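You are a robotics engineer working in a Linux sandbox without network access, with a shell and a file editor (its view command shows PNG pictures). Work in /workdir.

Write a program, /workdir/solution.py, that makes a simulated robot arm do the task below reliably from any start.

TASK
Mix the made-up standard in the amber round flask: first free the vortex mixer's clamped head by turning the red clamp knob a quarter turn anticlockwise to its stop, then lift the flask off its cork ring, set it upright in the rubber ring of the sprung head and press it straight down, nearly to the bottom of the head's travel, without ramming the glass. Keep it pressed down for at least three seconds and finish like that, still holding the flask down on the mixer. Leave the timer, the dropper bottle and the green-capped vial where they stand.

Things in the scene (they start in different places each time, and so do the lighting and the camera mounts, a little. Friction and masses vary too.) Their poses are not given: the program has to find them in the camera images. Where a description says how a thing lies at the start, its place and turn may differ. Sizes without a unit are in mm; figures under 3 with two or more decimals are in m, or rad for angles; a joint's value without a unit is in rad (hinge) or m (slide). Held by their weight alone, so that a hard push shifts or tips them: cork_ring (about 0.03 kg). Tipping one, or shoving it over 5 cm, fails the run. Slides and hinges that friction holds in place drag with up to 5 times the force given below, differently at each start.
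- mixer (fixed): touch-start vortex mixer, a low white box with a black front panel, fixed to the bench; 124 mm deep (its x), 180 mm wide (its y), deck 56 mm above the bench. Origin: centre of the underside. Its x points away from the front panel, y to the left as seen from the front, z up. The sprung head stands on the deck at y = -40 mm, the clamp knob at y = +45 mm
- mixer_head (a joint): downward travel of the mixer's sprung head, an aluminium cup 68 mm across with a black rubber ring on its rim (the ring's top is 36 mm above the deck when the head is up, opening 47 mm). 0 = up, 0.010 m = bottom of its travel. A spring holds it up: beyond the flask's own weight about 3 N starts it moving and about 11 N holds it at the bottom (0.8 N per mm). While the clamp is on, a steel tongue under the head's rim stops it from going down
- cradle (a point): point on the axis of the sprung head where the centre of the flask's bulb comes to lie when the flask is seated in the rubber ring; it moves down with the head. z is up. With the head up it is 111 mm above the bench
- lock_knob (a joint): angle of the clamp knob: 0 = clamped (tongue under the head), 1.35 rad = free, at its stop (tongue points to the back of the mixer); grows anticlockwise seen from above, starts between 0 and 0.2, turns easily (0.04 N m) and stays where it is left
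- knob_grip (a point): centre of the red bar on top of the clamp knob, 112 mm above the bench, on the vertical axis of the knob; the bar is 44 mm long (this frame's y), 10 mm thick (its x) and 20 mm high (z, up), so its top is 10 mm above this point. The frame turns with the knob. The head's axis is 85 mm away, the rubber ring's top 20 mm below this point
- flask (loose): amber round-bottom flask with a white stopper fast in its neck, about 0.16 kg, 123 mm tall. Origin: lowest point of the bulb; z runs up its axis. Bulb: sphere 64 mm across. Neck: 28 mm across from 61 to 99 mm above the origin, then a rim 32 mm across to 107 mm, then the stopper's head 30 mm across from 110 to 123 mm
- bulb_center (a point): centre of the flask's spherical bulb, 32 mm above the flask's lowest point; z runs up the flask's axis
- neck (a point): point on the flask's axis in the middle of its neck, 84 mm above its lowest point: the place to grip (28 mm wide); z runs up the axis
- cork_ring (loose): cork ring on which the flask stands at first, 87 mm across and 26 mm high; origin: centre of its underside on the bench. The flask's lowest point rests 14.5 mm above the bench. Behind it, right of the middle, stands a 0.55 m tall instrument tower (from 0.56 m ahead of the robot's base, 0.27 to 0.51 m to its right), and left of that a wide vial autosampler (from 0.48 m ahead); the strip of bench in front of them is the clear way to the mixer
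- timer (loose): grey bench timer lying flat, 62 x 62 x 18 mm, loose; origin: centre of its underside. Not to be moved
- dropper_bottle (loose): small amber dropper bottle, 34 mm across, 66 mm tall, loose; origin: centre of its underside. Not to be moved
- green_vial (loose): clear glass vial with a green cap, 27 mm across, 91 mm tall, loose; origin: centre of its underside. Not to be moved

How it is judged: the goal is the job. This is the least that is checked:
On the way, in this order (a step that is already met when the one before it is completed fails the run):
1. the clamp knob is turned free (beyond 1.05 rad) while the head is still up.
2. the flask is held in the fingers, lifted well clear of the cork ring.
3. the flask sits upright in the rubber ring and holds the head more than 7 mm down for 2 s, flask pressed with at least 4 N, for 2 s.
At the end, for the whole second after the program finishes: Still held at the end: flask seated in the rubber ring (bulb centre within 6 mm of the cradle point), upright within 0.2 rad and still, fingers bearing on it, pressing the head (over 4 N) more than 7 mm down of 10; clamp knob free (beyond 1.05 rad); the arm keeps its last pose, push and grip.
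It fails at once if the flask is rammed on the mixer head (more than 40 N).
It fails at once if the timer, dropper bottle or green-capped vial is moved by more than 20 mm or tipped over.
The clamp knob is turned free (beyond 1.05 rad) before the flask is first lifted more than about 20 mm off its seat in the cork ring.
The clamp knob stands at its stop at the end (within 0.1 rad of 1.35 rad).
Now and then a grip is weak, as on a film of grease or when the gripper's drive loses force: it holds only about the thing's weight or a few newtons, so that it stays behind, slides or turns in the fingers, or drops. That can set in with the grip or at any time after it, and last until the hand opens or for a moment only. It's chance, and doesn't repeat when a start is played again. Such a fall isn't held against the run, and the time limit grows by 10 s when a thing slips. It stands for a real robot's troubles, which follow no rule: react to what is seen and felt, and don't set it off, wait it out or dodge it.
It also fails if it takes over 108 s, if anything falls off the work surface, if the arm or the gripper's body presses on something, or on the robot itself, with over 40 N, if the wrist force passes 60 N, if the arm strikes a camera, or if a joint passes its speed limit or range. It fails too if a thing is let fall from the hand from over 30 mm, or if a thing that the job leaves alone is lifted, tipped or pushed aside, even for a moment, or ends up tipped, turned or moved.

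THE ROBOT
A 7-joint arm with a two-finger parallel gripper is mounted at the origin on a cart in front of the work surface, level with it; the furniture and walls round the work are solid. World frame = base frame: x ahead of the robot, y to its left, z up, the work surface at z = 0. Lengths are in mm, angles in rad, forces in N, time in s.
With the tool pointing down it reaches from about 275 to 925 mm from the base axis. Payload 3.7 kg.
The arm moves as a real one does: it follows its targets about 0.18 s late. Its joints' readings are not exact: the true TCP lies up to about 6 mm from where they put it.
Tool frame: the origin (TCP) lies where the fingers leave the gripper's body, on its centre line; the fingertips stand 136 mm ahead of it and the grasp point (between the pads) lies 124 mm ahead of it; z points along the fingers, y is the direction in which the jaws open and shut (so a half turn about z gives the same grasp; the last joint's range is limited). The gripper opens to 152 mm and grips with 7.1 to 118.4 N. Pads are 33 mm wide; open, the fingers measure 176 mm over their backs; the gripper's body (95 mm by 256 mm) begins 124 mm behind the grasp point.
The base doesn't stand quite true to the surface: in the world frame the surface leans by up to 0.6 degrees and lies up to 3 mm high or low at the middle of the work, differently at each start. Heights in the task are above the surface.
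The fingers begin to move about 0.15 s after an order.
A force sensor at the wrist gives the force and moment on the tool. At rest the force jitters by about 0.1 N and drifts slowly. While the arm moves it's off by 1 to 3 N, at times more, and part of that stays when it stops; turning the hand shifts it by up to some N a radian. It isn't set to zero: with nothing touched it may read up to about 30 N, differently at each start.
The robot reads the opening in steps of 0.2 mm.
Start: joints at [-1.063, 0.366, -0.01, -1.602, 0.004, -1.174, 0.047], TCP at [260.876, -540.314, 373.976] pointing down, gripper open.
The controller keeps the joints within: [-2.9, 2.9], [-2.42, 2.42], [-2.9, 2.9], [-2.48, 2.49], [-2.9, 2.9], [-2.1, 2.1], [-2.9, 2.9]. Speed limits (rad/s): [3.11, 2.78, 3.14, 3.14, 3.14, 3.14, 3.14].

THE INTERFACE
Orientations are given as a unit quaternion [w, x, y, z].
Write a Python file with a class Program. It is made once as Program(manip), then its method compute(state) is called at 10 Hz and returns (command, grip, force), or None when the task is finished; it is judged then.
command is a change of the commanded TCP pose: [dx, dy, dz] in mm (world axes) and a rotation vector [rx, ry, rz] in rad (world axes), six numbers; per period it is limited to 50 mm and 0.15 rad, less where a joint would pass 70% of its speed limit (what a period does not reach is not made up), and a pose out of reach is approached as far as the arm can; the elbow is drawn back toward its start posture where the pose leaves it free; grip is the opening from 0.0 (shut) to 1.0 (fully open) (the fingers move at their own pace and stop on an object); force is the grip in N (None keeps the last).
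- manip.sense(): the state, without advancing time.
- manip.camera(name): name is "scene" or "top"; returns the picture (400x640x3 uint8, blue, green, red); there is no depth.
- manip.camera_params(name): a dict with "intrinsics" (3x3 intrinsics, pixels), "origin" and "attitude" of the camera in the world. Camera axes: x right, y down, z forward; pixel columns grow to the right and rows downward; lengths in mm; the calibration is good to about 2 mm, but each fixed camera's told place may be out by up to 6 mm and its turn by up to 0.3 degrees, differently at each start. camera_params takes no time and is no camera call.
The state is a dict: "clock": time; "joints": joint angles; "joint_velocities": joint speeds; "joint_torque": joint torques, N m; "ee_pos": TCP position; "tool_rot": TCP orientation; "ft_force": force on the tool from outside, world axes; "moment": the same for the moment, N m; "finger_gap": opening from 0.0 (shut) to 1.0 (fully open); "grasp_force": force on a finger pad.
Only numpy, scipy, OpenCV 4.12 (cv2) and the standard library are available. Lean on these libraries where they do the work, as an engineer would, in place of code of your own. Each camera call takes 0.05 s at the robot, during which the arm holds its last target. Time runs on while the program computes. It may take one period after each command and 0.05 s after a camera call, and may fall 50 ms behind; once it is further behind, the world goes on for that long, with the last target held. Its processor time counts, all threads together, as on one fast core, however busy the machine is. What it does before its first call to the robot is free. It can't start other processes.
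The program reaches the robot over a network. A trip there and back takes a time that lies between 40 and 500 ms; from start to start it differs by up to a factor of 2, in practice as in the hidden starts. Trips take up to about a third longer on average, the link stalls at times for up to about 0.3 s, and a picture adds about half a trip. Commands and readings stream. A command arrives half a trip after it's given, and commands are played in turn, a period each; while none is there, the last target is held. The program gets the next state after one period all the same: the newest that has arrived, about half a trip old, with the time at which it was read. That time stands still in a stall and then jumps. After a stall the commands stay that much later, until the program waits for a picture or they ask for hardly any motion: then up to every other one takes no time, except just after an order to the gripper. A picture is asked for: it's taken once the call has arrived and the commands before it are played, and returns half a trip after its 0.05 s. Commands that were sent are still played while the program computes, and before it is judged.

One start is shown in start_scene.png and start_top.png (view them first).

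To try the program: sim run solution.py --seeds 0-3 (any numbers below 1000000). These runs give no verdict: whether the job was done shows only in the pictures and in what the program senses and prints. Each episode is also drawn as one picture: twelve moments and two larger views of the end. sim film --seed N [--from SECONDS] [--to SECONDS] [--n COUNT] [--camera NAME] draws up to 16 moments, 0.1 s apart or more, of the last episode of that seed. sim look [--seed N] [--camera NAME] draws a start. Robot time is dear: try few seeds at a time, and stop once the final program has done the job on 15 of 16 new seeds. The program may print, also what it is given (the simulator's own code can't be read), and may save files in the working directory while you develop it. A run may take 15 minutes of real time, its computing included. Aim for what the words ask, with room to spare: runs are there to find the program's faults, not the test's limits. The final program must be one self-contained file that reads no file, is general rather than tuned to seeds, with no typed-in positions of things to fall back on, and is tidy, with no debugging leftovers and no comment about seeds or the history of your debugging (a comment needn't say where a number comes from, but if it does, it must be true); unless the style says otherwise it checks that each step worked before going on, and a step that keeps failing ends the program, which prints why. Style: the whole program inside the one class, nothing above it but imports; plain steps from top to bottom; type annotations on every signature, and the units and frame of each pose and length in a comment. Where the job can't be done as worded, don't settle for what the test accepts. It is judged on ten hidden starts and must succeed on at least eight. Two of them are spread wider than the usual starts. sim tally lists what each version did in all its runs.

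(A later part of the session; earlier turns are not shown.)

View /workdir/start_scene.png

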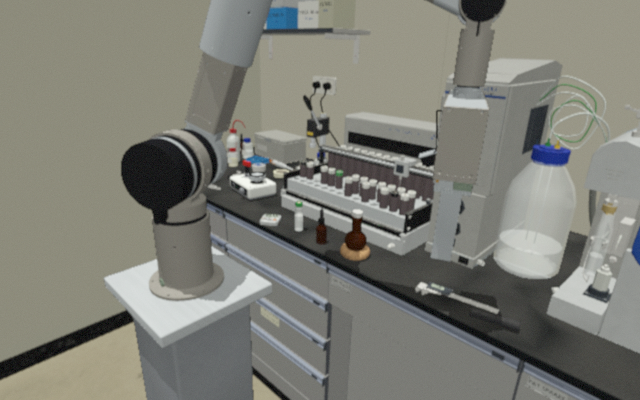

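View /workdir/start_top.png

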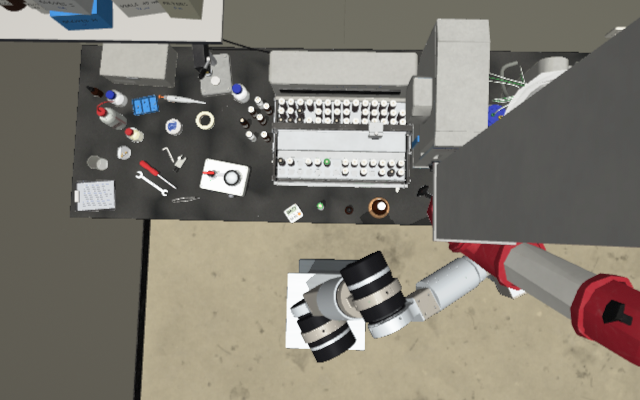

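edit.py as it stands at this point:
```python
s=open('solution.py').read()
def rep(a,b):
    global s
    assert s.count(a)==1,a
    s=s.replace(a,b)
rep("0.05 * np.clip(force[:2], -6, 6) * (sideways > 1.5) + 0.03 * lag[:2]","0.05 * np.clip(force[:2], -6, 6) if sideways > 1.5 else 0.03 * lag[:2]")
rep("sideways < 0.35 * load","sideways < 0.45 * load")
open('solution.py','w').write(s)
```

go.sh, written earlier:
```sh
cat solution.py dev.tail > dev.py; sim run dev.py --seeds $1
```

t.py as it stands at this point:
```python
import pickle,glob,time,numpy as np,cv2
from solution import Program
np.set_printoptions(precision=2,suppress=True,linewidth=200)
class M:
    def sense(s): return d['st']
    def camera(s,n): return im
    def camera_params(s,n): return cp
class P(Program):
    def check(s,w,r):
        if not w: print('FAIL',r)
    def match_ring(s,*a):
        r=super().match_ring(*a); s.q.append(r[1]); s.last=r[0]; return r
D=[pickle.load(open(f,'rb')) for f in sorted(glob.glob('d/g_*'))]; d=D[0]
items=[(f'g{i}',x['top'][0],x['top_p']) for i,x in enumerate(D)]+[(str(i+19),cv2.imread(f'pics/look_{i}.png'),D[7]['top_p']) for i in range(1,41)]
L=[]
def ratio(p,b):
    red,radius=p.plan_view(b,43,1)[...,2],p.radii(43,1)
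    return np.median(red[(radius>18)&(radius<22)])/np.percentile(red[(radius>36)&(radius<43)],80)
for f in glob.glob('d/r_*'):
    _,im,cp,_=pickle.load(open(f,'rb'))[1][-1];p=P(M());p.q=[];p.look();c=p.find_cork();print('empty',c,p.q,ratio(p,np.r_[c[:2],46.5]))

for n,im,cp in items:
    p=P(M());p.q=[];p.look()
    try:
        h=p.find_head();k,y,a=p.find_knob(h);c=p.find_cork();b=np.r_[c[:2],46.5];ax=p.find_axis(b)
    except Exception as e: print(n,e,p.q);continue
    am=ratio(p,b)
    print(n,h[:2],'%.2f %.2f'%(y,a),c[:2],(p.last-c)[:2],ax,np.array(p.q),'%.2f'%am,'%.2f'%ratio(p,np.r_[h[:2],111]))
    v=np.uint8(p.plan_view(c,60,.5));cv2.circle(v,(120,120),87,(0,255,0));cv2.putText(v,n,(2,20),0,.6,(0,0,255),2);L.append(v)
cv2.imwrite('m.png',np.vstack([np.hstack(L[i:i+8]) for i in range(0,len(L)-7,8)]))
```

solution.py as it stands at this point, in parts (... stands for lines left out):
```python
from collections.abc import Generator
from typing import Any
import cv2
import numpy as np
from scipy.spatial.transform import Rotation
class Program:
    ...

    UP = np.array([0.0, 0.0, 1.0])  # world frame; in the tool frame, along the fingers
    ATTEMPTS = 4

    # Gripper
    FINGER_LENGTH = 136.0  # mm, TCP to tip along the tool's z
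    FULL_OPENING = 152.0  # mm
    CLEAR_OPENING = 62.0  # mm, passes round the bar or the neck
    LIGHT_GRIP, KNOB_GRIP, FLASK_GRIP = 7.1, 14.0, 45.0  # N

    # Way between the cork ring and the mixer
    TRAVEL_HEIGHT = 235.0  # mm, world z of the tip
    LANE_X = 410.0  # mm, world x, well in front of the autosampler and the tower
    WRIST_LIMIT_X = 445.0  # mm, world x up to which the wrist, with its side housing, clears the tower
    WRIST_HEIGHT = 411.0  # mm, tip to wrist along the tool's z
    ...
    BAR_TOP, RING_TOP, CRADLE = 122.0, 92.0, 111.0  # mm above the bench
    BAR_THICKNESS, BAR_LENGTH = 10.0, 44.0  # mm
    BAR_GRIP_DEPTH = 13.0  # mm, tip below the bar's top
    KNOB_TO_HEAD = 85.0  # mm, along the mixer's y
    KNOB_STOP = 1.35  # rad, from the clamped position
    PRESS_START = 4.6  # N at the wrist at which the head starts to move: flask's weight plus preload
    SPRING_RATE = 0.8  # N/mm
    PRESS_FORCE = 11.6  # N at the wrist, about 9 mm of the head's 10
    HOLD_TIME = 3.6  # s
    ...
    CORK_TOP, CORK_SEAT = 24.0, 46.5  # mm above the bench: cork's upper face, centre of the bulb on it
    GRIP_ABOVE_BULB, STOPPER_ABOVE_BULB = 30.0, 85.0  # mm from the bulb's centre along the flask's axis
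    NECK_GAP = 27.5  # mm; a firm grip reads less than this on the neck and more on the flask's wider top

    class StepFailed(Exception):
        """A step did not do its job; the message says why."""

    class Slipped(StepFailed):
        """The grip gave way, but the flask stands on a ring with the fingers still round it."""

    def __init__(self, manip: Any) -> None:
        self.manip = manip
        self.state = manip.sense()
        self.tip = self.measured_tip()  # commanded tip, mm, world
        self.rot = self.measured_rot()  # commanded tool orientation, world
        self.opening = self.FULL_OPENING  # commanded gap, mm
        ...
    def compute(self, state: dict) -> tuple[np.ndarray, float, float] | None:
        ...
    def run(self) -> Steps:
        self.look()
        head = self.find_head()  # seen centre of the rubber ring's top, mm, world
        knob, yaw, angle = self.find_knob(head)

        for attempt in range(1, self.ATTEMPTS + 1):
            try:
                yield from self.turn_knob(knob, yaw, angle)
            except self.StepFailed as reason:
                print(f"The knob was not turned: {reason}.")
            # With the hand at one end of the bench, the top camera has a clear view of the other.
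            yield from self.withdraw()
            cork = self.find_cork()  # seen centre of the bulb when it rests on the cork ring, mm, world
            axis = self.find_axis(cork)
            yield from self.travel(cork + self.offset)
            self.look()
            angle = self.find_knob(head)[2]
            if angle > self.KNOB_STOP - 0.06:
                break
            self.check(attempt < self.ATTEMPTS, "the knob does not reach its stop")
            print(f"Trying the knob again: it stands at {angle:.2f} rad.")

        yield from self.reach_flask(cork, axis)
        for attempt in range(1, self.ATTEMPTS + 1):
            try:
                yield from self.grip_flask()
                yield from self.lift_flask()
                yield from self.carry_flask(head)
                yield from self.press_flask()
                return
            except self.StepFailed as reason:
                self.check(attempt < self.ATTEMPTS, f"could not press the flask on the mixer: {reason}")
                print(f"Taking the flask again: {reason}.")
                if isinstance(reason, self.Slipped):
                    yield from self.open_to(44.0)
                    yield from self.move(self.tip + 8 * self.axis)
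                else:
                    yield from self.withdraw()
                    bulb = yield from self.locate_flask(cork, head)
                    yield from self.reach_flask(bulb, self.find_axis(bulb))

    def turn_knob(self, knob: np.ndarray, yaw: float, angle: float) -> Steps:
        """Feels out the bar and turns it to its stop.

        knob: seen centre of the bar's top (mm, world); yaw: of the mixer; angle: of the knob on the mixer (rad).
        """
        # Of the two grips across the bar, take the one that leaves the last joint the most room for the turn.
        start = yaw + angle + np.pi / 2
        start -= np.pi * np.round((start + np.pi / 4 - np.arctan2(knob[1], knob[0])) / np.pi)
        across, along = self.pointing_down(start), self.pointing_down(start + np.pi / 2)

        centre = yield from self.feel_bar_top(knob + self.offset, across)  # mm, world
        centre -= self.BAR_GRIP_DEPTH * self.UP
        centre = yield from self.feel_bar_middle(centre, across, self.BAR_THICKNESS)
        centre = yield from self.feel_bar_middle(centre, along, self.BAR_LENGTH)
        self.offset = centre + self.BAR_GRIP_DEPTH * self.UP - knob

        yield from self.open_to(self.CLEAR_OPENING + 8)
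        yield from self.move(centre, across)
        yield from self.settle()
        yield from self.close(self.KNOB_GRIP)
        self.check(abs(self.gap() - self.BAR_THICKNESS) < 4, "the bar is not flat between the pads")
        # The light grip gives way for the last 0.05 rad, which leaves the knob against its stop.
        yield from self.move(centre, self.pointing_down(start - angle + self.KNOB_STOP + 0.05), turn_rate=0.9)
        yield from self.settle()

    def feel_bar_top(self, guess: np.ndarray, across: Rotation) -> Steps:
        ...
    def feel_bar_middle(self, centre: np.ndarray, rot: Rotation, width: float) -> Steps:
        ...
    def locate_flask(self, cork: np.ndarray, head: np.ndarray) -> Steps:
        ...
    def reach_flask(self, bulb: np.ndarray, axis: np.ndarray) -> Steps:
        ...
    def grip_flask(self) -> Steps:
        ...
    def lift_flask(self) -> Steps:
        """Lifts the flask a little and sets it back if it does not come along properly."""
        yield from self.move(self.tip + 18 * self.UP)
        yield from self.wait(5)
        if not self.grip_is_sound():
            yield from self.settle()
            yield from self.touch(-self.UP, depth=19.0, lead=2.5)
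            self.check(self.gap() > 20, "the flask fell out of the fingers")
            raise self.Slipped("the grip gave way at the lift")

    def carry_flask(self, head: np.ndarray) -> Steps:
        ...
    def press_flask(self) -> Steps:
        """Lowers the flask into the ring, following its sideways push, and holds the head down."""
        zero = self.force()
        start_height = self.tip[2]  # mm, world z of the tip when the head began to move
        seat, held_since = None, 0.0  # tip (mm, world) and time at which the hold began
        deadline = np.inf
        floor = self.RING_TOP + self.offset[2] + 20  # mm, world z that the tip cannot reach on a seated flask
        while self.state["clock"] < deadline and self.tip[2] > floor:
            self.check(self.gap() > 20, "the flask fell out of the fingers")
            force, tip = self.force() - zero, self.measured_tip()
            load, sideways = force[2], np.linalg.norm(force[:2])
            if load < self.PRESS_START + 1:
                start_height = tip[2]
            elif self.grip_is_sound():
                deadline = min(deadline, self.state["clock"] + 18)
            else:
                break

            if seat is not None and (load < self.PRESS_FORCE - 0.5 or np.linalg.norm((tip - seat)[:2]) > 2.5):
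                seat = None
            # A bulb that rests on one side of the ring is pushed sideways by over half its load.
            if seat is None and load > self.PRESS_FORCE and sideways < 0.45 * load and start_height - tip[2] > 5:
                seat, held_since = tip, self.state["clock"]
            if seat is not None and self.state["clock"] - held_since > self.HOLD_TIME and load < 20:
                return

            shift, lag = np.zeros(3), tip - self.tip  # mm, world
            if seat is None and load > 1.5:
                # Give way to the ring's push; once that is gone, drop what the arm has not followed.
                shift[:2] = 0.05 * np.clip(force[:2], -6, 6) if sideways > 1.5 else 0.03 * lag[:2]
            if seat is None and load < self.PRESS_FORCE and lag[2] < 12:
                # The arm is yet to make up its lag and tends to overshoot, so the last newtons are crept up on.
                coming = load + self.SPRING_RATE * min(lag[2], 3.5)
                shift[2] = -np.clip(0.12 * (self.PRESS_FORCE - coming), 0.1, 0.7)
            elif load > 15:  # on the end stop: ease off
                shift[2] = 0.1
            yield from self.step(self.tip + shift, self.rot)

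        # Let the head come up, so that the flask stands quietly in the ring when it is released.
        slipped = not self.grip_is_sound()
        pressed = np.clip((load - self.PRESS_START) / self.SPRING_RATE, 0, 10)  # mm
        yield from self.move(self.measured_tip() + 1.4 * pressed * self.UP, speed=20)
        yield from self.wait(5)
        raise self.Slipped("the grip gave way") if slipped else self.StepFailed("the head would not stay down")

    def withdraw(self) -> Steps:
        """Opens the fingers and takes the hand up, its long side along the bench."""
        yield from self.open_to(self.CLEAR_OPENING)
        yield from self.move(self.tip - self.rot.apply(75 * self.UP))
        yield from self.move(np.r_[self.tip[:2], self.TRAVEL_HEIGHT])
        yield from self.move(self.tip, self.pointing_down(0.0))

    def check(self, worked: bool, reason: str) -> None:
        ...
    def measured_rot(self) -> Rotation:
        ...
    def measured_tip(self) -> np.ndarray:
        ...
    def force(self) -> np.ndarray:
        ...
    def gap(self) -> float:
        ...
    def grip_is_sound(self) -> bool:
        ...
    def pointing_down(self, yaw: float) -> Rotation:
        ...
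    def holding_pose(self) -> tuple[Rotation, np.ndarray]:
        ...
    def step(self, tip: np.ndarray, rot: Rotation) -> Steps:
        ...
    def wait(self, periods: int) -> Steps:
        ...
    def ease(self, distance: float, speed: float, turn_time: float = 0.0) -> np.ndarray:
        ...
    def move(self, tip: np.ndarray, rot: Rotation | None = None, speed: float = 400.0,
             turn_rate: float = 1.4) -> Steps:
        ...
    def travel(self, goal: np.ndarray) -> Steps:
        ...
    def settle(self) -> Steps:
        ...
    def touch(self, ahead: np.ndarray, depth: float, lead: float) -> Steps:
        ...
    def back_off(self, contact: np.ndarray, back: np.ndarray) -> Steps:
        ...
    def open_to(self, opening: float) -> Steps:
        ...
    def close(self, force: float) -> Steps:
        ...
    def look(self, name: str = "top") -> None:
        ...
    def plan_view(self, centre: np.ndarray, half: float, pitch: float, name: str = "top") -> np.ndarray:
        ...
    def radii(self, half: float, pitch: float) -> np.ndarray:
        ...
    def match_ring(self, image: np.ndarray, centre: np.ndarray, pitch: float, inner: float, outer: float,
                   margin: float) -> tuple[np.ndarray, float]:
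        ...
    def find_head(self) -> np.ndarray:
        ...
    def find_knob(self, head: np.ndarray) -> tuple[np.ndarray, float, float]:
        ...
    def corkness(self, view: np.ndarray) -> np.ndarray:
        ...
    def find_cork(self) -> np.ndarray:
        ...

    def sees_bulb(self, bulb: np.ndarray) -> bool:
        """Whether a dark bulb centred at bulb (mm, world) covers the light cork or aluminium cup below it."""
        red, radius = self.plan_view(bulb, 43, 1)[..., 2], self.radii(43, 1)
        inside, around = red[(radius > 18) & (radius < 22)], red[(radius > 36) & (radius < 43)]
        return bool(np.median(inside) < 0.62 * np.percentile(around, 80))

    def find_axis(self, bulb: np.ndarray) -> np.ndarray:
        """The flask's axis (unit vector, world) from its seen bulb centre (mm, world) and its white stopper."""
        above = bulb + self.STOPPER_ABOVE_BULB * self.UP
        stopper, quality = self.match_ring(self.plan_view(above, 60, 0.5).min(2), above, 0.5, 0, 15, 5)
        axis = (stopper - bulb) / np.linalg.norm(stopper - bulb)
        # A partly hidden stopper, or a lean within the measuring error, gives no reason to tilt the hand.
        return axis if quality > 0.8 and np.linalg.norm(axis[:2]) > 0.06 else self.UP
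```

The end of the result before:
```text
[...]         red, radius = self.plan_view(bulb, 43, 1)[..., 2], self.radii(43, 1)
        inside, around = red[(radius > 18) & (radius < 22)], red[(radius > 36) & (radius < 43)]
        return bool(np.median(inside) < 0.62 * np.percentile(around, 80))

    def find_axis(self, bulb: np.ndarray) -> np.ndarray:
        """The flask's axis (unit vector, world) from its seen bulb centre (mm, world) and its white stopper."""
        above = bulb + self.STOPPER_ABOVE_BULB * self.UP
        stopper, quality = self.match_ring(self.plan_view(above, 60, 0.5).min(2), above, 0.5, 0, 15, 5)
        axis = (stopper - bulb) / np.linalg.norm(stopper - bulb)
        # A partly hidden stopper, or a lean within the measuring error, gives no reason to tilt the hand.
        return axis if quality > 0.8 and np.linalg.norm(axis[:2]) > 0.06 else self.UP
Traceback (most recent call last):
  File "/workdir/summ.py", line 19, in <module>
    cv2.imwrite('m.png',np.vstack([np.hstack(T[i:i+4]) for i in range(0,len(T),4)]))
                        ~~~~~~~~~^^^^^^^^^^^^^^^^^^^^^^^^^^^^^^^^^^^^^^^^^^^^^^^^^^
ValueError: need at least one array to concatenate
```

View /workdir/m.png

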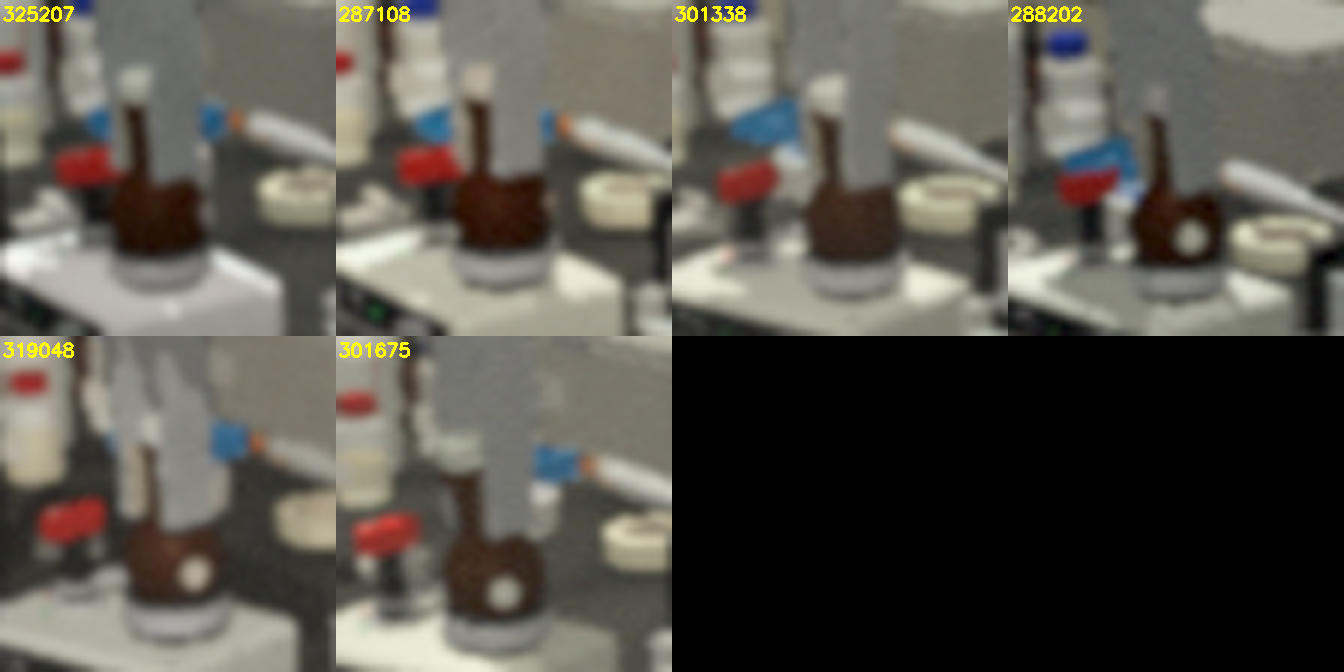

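```bash
cd /workdir; cat > edit.py <<'E'
s=open('solution.py').read()
def rep(a,b):
    global s
    assert s.count(a)==1,a
    s=s.replace(a,b)
def between(a,b,new):
    global s
    i=s.index(a); j=s.index(b,i); s=s[:i]+new+s[j:]
rep("CLEAR_OPENING = 62.0","CLEAR_OPENING = 70.0")
rep("self.CLEAR_OPENING + 8","self.CLEAR_OPENING")
rep("            axis = self.find_axis(cork)\n","")
rep("self.reach_flask(cork, axis)","self.reach_flask(cork, self.UP)")
rep('''    class Slipped(StepFailed):
        """The grip gave way, but the flask stands on a ring with the fingers still round it."""
''','''    class GripWeak(StepFailed):
        """The grip lost its force, but the flask has not slid and now stands on a ring."""
''')
rep("isinstance(reason, self.Slipped)","isinstance(reason, self.GripWeak)")
rep('''            self.check(self.gap() > 20, "the flask fell out of the fingers")
            raise self.Slipped("the grip gave way at the lift")
''','''            raise failure
''')
rep('''        if not self.grip_is_sound():
            yield from self.settle()
''','''        if not self.grip_is_sound():
            failure = self.grip_failure()
            yield from self.settle()
''')
rep("        slipped = not self.grip_is_sound()\n",'''        failure = self.StepFailed("the head would not stay down") if self.grip_is_sound() else self.grip_failure()
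''')
rep('''        raise self.Slipped("the grip gave way") if slipped else self.StepFailed("the head would not stay down")''',"        raise failure")
rep('''    # Motion
''','''    def grip_failure(self) -> StepFailed:
        """What went wrong with an unsound grip. Pads that only relax open by less than 0.85 mm."""
        if self.state["grasp_force"] <= self.FLASK_GRIP / 2 and abs(self.gap() - self.grip_gap) < 0.85:
            return self.GripWeak("the grip lost its force")
        return self.StepFailed("the flask slid in the fingers")

    # Motion
''')
i=s.index("    def find_axis")
s=s[:i]+'''    def find_axis(self, bulb: np.ndarray) -> np.ndarray:
        """The flask's axis (unit vector, world), given its seen bulb centre (mm, world).

        Draws the dark glass and the white stopper for each tilt and keeps the drawing that fits best.
        """
        half, above = 90, bulb + self.STOPPER_ABOVE_BULB * self.UP
        view = self.plan_view(above, half, 1).min(2)
        white = np.percentile(view[self.radii(half, 1) < 50], 93)
        lightness = np.clip(view / white - 0.5, -0.2, 0.2)
        eye = self.manip.camera_params("top")["origin"]

        def pixel(axis: np.ndarray, along: float) -> list[int]:
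            ray = bulb + along * axis - eye
            return np.rint((eye + ray * (above[2] - eye[2]) / ray[2] - above)[:2] + half).astype(int).tolist()

        def fit(axis: np.ndarray) -> float:
            drawing = np.zeros_like(lightness)
            cv2.circle(drawing, pixel(axis, 0), 30, -1, cv2.FILLED)
            cv2.line(drawing, pixel(axis, 29), pixel(axis, 75), -1, 28)
            cv2.line(drawing, pixel(axis, 80), pixel(axis, 90), 1, 30)
            return float(np.vdot(drawing, lightness))

        leans = np.arange(-0.6, 0.61, 0.025)
        axis = max((np.array([x, y, np.sqrt(1 - x * x - y * y)]) for x in leans for y in leans), key=fit)
        # A hidden stopper gives no tilt to go by; the flask is then taken to stand upright.
        column, row = pixel(axis, self.STOPPER_ABOVE_BULB)
        return axis if np.mean(lightness[row - 9:row + 10, column - 9:column + 10] > 0) > 0.9 else self.UP
'''
open('solution.py','w').write(s)
E
python3 edit.py; cat > t4.py <<'E'
import pickle,glob,time,numpy as np,cv2
from solution import Program
np.set_printoptions(precision=2,suppress=True,linewidth=200)
class M:
    def sense(s): return d['st']
    def camera(s,n): return im
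    def camera_params(s,n): return cp
D=[pickle.load(open(f,'rb')) for f in sorted(glob.glob('d/g_*'))]; d=D[0];L=[]
for f in('325207','287108'):
    _,pics=pickle.load(open(f'd/r_{f}.pkl','rb'));p=Program(M());_,im,cp,_=pics[0];p.look();h=p.find_head();_,im,cp,_=pics[-1];p.look()
    b=np.r_[h[:2],111];t=time.time();a=p.find_axis(b);print(f,len(pics),a,p.sees_bulb(b),time.time()-t)
    v=np.uint8(p.plan_view(b+85*a*[0,0,1],90,.33));cv2.circle(v,tuple(int(x) for x in 272+a[:2]*85*3),45,(0,255,0));L.append(v)
cv2.imwrite('m.png',np.hstack(L))
items=[(f'g{i}',x['top'][0],x['top_p']) for i,x in enumerate(D)]+[(str(i+19),cv2.imread(f'pics/look_{i}.png'),D[7]['top_p']) for i in range(1,41)]
for n,im,cp in items:
    p=Program(M());print(n,p.find_axis(p.find_cork())[:2],end='; ')
E
python3 t4.py
```

View /workdir/m.png

```text
325207 4 [-0.5  -0.57  0.65] True 0.14162373542785645
287108 4 [ 0.03 -0.35  0.94] True 0.18902134895324707
g0 [0. 0.]; g1 [ 0.   -0.02]; g2 [ 0.   -0.02]; g3 [ 0.03 -0.02]; g4 [0.03 0.  ]; g5 [0.03 0.  ]; g6 [ 0.6 -0.6]; g7 [ 0.   -0.02]; 20 [0. 0.]; 21 [0.03 0.  ]; 22 [0.03 0.  ]; 23 [ 0.   -0.02]; 24 [0. 0.]; 25 [ 0.   -0.02]; 26 [0.03 0.03]; 27 [ 0.   -0.02]; 28 [0.03 0.  ]; 29 [0.03 0.  ]; 30 [0.03 0.  ]; 31 [ 0.03 -0.02]; 32 [ 0.03 -0.02]; 33 [0.03 0.03]; 34 [0. 0.]; 35 [0. 0.]; 36 [0.05 0.03]; 37 [ 0.03 -0.02]; 38 [0.03 0.03]; 39 [0. 0.]; 40 [0.03 0.03]; 41 [0.03 0.  ]; 42 [0.03 0.  ]; 43 [0. 0.]; 44 [ 0.   -0.02]; 45 [0.03 0.  ]; 46 [0. 0.]; 47 [ 0.  -0.6]; 48 [0.03 0.  ]; 49 [0.03 0.  ]; 50 [0. 0.]; 51 [ 0.   -0.02]; 52 [0. 0.]; 53 [0.03 0.03]; 54 [0. 0.]; 55 [ 0.03 -0.02]; 56 [0. 0.]; 57 [0.03 0.03]; 58 [0. 0.]; 59 [ 0.03 -0.02];
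```

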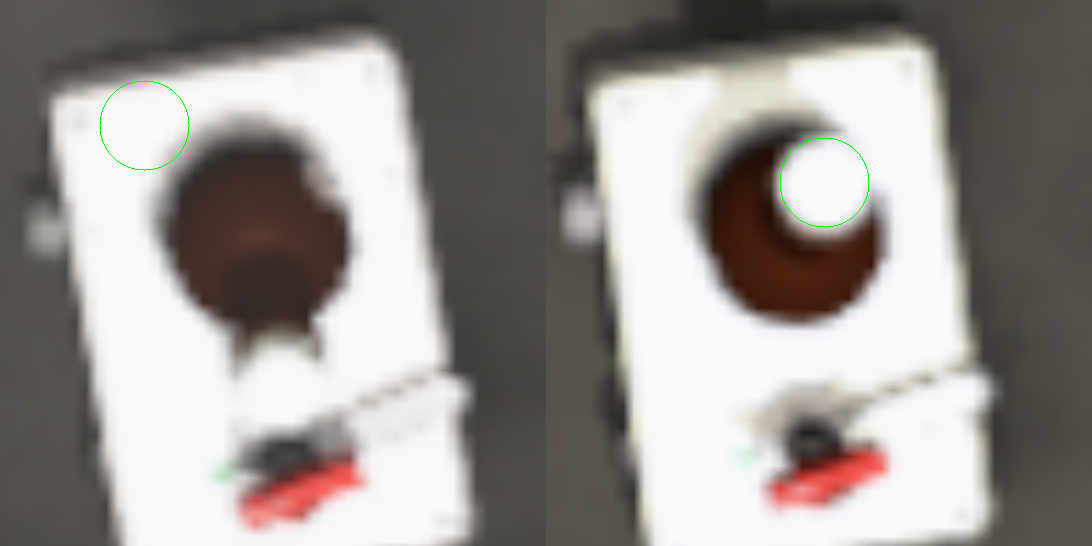

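```bash
cd /workdir; cat > edit.py <<'E'
s=open('solution.py').read()
def rep(a,b):
    global s
    assert s.count(a)==1,a
    s=s.replace(a,b)
rep('''        view = self.plan_view(above, half, 1).min(2)
        white = np.percentile(view[self.radii(half, 1) < 50], 93)
        lightness = np.clip(view / white - 0.5, -0.2, 0.2)
''','''        white = np.percentile(self.pictures["top"].min(2), 99)
        lightness = np.clip(self.plan_view(above, half, 1).min(2) / white - 0.55, -0.15, 0.15)
        ground = 1.0 if bulb[2] > self.RING_TOP else -1.0  # the mixer's white deck or the dark bench
''')
rep("np.zeros_like(lightness)","np.full_like(lightness, ground)")
rep("for x in leans for y in leans), key=fit)","for x in leans for y in leans\n                    if np.hypot(x, y) < 0.6), key=fit)")
rep('''        def pixel(axis: np.ndarray, along: float) -> list[int]:
''','''        def pixel(axis: np.ndarray, along: float) -> list[int]:
            """Column and row at which the point along mm up the axis from the bulb's centre shows."""
''')
open('solution.py','w').write(s)
E
python3 edit.py; python3 t4.py; echo; cat solution.py dev.tail fault.tail > fault.py; sim run fault.py --seeds 113,114 | grep -v drawn; cp m.png a.png; python3 summ.py 2
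```

View /workdir/m.png

```text
325207 4 [0.03 0.4  0.92] True 0.12201070785522461
287108 4 [ 0.03 -0.32  0.95] True 0.10765218734741211
g0 [0. 0.]; g1 [ 0.   -0.02]; g2 [ 0.   -0.02]; g3 [ 0.03 -0.02]; g4 [0.03 0.  ]; g5 [ 0.03 -0.02]; g6 [0. 0.]; g7 [ 0.   -0.02]; 20 [ 0.   -0.02]; 21 [0.03 0.  ]; 22 [0.03 0.  ]; 23 [ 0.   -0.02]; 24 [0. 0.]; 25 [ 0.   -0.02]; 26 [0.03 0.03]; 27 [ 0.   -0.02]; 28 [0.03 0.  ]; 29 [0.03 0.  ]; 30 [0.03 0.  ]; 31 [ 0.03 -0.05]; 32 [ 0.03 -0.02]; 33 [0.03 0.03]; 34 [0. 0.]; 35 [0. 0.]; 36 [0.05 0.03]; 37 [ 0.03 -0.02]; 38 [0.03 0.03]; 39 [0. 0.]; 40 [0.03 0.03]; 41 [0.03 0.  ]; 42 [0.03 0.  ]; 43 [0. 0.]; 44 [ 0.   -0.02]; 45 [0.03 0.  ]; 46 [0. 0.]; 47 [0. 0.]; 48 [0.03 0.  ]; 49 [0.03 0.  ]; 50 [0. 0.]; 51 [ 0.   -0.02]; 52 [0. 0.]; 53 [0.03 0.03]; 54 [0. 0.]; 55 [ 0.03 -0.02]; 56 [0. 0.]; 57 [0.03 0.03]; 58 [0. 0.]; 59 [ 0.03 -0.02]; 
seed 113: ran (90.73 s, 0.13 s of it while the program computed)
  peaks (forces smoothed over 0.04 s; joint_speed as a share of its limit): {'wrist_N': 21.09, 'joint_speed': 0.39}
  printed:
    Taking the flask again: injected.
    axis [0.   0.4  0.92] (array([ 423.5, -304. ,   24. ]), np.float32(0.5477547))
    Done: the flask is held down on the mixer.
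    log 325207
seed 114: ran (89.7 s, 0.08 s of it while the program computed)
  peaks (forces smoothed over 0.04 s; joint_speed as a share of its limit): {'wrist_N': 18.69, 'joint_speed': 0.39}
  printed:
    Taking the flask again: injected.
    axis [ 0.03 -0.35  0.94] (array([ 412.5, -263.5,   24. ]), np.float32(0.8096469))
    Done: the flask is held down on the mixer.
    log 287108
2 run
287108 t88 h-sh 2.9 Fclose 4 gap 26.8-61.9 gf 0-45 Fend [-1.7  3.  11.9] hold 11.6-12.0 depth 9.2 shift [  0.7  -0.3 -26.6] q7 2.4
325207 t89 h-sh 2.7 Fclose 4 gap 26.8-61.9 gf 0-45 Fend [ 0.5 -1.7 12. ] hold 11.9-12.2 depth 10.0 shift [ -0.2   1.  -27.7] q7 2.5
```

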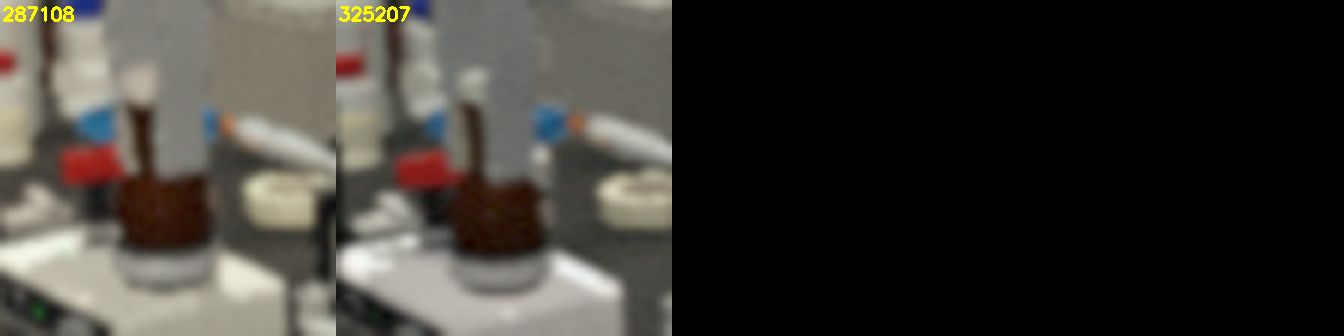

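```bash
cd /workdir; md5sum solution.py; sh go.sh 2000-2007 | grep -v drawn
```

```bash
cd /workdir; sh go.sh 2008-2015 | grep -v drawn; python3 summ.py 16; cat > chk.py <<'E'
import pickle,glob,os,numpy as np,cv2
from solution import Program
class M:
    def sense(s): return log[0]
    def camera(s,n): return im
    def camera_params(s,n): return cp
L=[]
for f in sorted(glob.glob('d/r_*'),key=os.path.getmtime)[-16:]:
    log,pics=pickle.load(open(f,'rb'));T=[x for x in pics if x[0]=='top'];p=Program(M())
    _,im,cp,_=T[0];p.look();h=p.find_head();a=p.plan_view(np.array([420,-100,20.]),380,2)[:,130:250]
    _,im,cp,_=T[2];p.look();k=p.find_knob(h)[2];_,im,cp,_=T[1];c0=p.find_cork()
    _,im,cp,_=T[-1];p.look();b=p.plan_view(np.array([420,-100,20.]),380,2)[:,130:250]
    print(f[4:-4],'knob %.2f'%k,'cork',c0[:2]);L.append(np.uint8(np.hstack([a,b,a[:,:4]*0+255])))
cv2.imwrite('a.png',np.vstack([np.hstack(L[:8]),np.hstack(L[8:])]))
E
python3 chk.py
```

View /workdir/m.png

View /workdir/a.png

```text
9d12d1ac165e2b3a5678c9890c7e90bf  solution.py
seed 2000: ran (60.93 s, 0.16 s of it while the program computed)
  peaks (forces smoothed over 0.04 s; joint_speed as a share of its limit): {'wrist_N': 19.7, 'joint_speed': 0.39}
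  printed:
    Done: the flask is held down on the mixer.
    log 293617
seed 2001: ran (61.93 s, 0.1 s of it while the program computed)
  peaks (forces smoothed over 0.04 s; joint_speed as a share of its limit): {'wrist_N': 18.11, 'joint_speed': 0.39}
  printed:
    Done: the flask is held down on the mixer.
    log 316491
seed 2002: ran (60.98 s, 0.12 s of it while the program computed)
  peaks (forces smoothed over 0.04 s; joint_speed as a share of its limit): {'wrist_N': 26.72, 'joint_speed': 0.39}
  printed:
    Done: the flask is held down on the mixer.
    log 297920
seed 2003: ran (60.68 s, 0.05 s of it while the program computed)
  peaks (forces smoothed over 0.04 s; joint_speed as a share of its limit): {'wrist_N': 21.42, 'joint_speed': 0.39}
  printed:
    Done: the flask is held down on the mixer.
    log 284058
seed 2004: ran (62.85 s, 0.05 s of it while the program computed)
  peaks (forces smoothed over 0.04 s; joint_speed as a share of its limit): {'wrist_N': 14.37, 'joint_speed': 0.39}
  printed:
    Done: the flask is held down on the mixer.
    log 295083
seed 2005: ran (65.94 s, 0.06 s of it while the program computed)
  peaks (forces smoothed over 0.04 s; joint_speed as a share of its limit): {'wrist_N': 18.53, 'joint_speed': 0.39}
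  printed:
    Done: the flask is held down on the mixer.
    log 300888
seed 2006: ran (65.66 s, 0.12 s of it while the program computed)
  peaks (forces smoothed over 0.04 s; joint_speed as a share of its limit): {'wrist_N': 20.07, 'joint_speed': 0.41}
  printed:
    Done: the flask is held down on the mixer.
    log 311188
seed 2007: ran (60.11 s, 0.11 s of it while the program computed)
  peaks (forces smoothed over 0.04 s; joint_speed as a share of its limit): {'wrist_N': 20.3, 'joint_speed': 0.38}
  printed:
    Done: the flask is held down on the mixer.
    log 286108
8 run
```

```text
seed 2008: ran (67.96 s, 0.11 s of it while the program computed)
  peaks (forces smoothed over 0.04 s; joint_speed as a share of its limit): {'wrist_N': 20.65, 'joint_speed': 0.39}
  printed:
    Done: the flask is held down on the mixer.
    log 307300
seed 2009: ran (65.7 s, 0.13 s of it while the program computed)
  peaks (forces smoothed over 0.04 s; joint_speed as a share of its limit): {'wrist_N': 20.2, 'joint_speed': 0.42}
  printed:
    Done: the flask is held down on the mixer.
    log 295597
seed 2010: ran (65.65 s, 0.13 s of it while the program computed)
  peaks (forces smoothed over 0.04 s; joint_speed as a share of its limit): {'wrist_N': 21.13, 'joint_speed': 0.39}
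  printed:
    Closing again: the grip is weak.
    Done: the flask is held down on the mixer.
    log 288473
seed 2011: ran (64.52 s, 0.12 s of it while the program computed)
  peaks (forces smoothed over 0.04 s; joint_speed as a share of its limit): {'wrist_N': 18.71, 'joint_speed': 0.42}
  printed:
    Done: the flask is held down on the mixer.
    log 319949
seed 2012: ran (61.8 s, 0.05 s of it while the program computed)
  peaks (forces smoothed over 0.04 s; joint_speed as a share of its limit): {'wrist_N': 19.07, 'joint_speed': 0.39}
  printed:
    Done: the flask is held down on the mixer.
    log 302930
seed 2013: ran (59.81 s, 0.1 s of it while the program computed)
  peaks (forces smoothed over 0.04 s; joint_speed as a share of its limit): {'wrist_N': 17.02, 'joint_speed': 0.39}
  printed:
    Done: the flask is held down on the mixer.
    log 330975
seed 2014: ran (57.09 s, 0.13 s of it while the program computed)
  peaks (forces smoothed over 0.04 s; joint_speed as a share of its limit): {'wrist_N': 16.16, 'joint_speed': 0.39}
  printed:
    Done: the flask is held down on the mixer.
    log 299911
seed 2015: ran (59.94 s, 0.13 s of it while the program computed)
  peaks (forces smoothed over 0.04 s; joint_speed as a share of its limit): {'wrist_N': 24.22, 'joint_speed': 0.39}
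  printed:
    Done: the flask is held down on the mixer.
    log 308925
8 run
297920 t59 h-sh 2.9 Fclose 1 gap 26.8-26.8 gf 45-45 Fend [ 5.   3.7 12.5] hold 11.7-12.6 depth 10.1 shift [  0.9  -1.  -27.7] q7 2.3
293617 t59 h-sh 2.8 Fclose 1 gap 26.8-26.8 gf 45-45 Fend [ 1.2  2.6 12.1] hold 11.7-12.4 depth 10.2 shift [ -1.1  -0.3 -26.9] q7 2.2
284058 t59 h-sh 2.9 Fclose -0 gap 26.8-26.8 gf 45-45 Fend [ 0.5  0.2 12.7] hold 12.5-13.0 depth 10.7 shift [  1.9   0.5 -27.9] q7 2.1
316491 t60 h-sh 2.8 Fclose 1 gap 26.8-26.8 gf 45-45 Fend [ 0.3 -0.3 12.6] hold 12.3-12.8 depth 11.0 shift [  2.9  -0.1 -27.5] q7 2.0
286108 t58 h-sh 2.8 Fclose 2 gap 26.8-26.8 gf 45-45 Fend [ 4.6  4.8 12.8] hold 12.0-12.8 depth 10.1 shift [  0.2   0.6 -28.4] q7 2.4
295083 t61 h-sh 2.9 Fclose 1 gap 26.8-27.1 gf 30-45 Fend [-0.3  1.4 11.8] hold 11.7-12.1 depth 9.6 shift [  0.6   0.1 -29. ] q7 2.1
311188 t64 h-sh 2.8 Fclose 1 gap 26.8-26.8 gf 45-45 Fend [ 3.2  2.7 12.2] hold 11.7-12.3 depth 9.9 shift [  0.6  -0.4 -28.3] q7 2.1
300888 t64 h-sh 2.9 Fclose 1 gap 26.8-26.8 gf 45-45 Fend [ 3.9  4.  12.2] hold 11.8-12.5 depth 10.8 shift [ -1.5   0.8 -27.4] q7 2.1
295597 t64 h-sh 2.8 Fclose 2 gap 26.8-26.8 gf 45-45 Fend [ 0.   1.6 12. ] hold 11.5-12.0 depth 10.5 shift [ -1.6  -0.2 -27.4] q7 2.1
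288473 t64 h-sh 2.8 Fclose 2 gap 26.8-26.8 gf 45-45 Fend [ 1.5  2.9 12.3] hold 11.5-12.5 depth 10.2 shift [ -1.7  -0.5 -27.5] q7 2.4
319949 t63 h-sh 2.8 Fclose 1 gap 26.8-26.8 gf 45-45 Fend [ 3.   3.3 12.3] hold 11.5-12.4 depth 9.9 shift [ -0.6   0.7 -27.5] q7 2.2
307300 t66 h-sh 2.9 Fclose 5 gap 26.8-26.8 gf 45-45 Fend [ 1.7  2.2 12. ] hold 11.7-12.2 depth 13.0 shift [ -4.3   1.4 -27.2] q7 2.3
302930 t60 h-sh 2.9 Fclose 1 gap 26.8-26.8 gf 45-45 Fend [ 6.9  4.9 12.8] hold 11.4-12.8 depth 10.0 shift [  0.3  -0.  -28. ] q7 2.4
330975 t58 h-sh 2.8 Fclose 1 gap 26.8-26.8 gf 45-45 Fend [ 5.3  4.  12.6] hold 11.9-13.4 depth 10.3 shift [ -0.3   1.1 -28.6] q7 2.0
299911 t55 h-sh 2.9 Fclose 0 gap 26.8-27.3 gf 16-45 Fend [ 0.7  0.9 12.6] hold 12.4-12.8 depth 10.4 shift [  2.8   1.6 -23.4] q7 2.0
308925 t58 h-sh 2.8 Fclose 1 gap 26.8-26.8 gf 45-45 Fend [-0.5  0.2 13. ] hold 12.5-14.4 depth 10.8 shift [  1.7   1.  -28. ] q7 2.0
297920 knob 1.37 cork [ 426.  -301.5]
293617 knob 1.34 cork [ 426.5 -267. ]
284058 knob 1.37 cork [ 415. -252.]
316491 knob 1.38 cork [ 431. -232.]
286108 knob 1.35 cork [ 429.5 -200. ]
295083 knob 1.36 cork [ 413.5 -316.5]
311188 knob 1.35 cork [ 445.  -378.5]
300888 knob 1.40 cork [ 497.  -390.5]
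295597 knob 1.37 cork [ 410.5 -184.5]
288473 knob 1.36 cork [ 422.5 -306. ]
319949 knob 1.35 cork [ 431.5 -279. ]
307300 knob 1.35 cork [ 496.5 -404.5]
302930 knob 1.36 cork [ 424.  -286.5]
330975 knob 1.39 cork [ 424.  -317.5]
299911 knob 1.37 cork [ 417.  -251.5]
308925 knob 1.37 cork [ 432. -230.]
```

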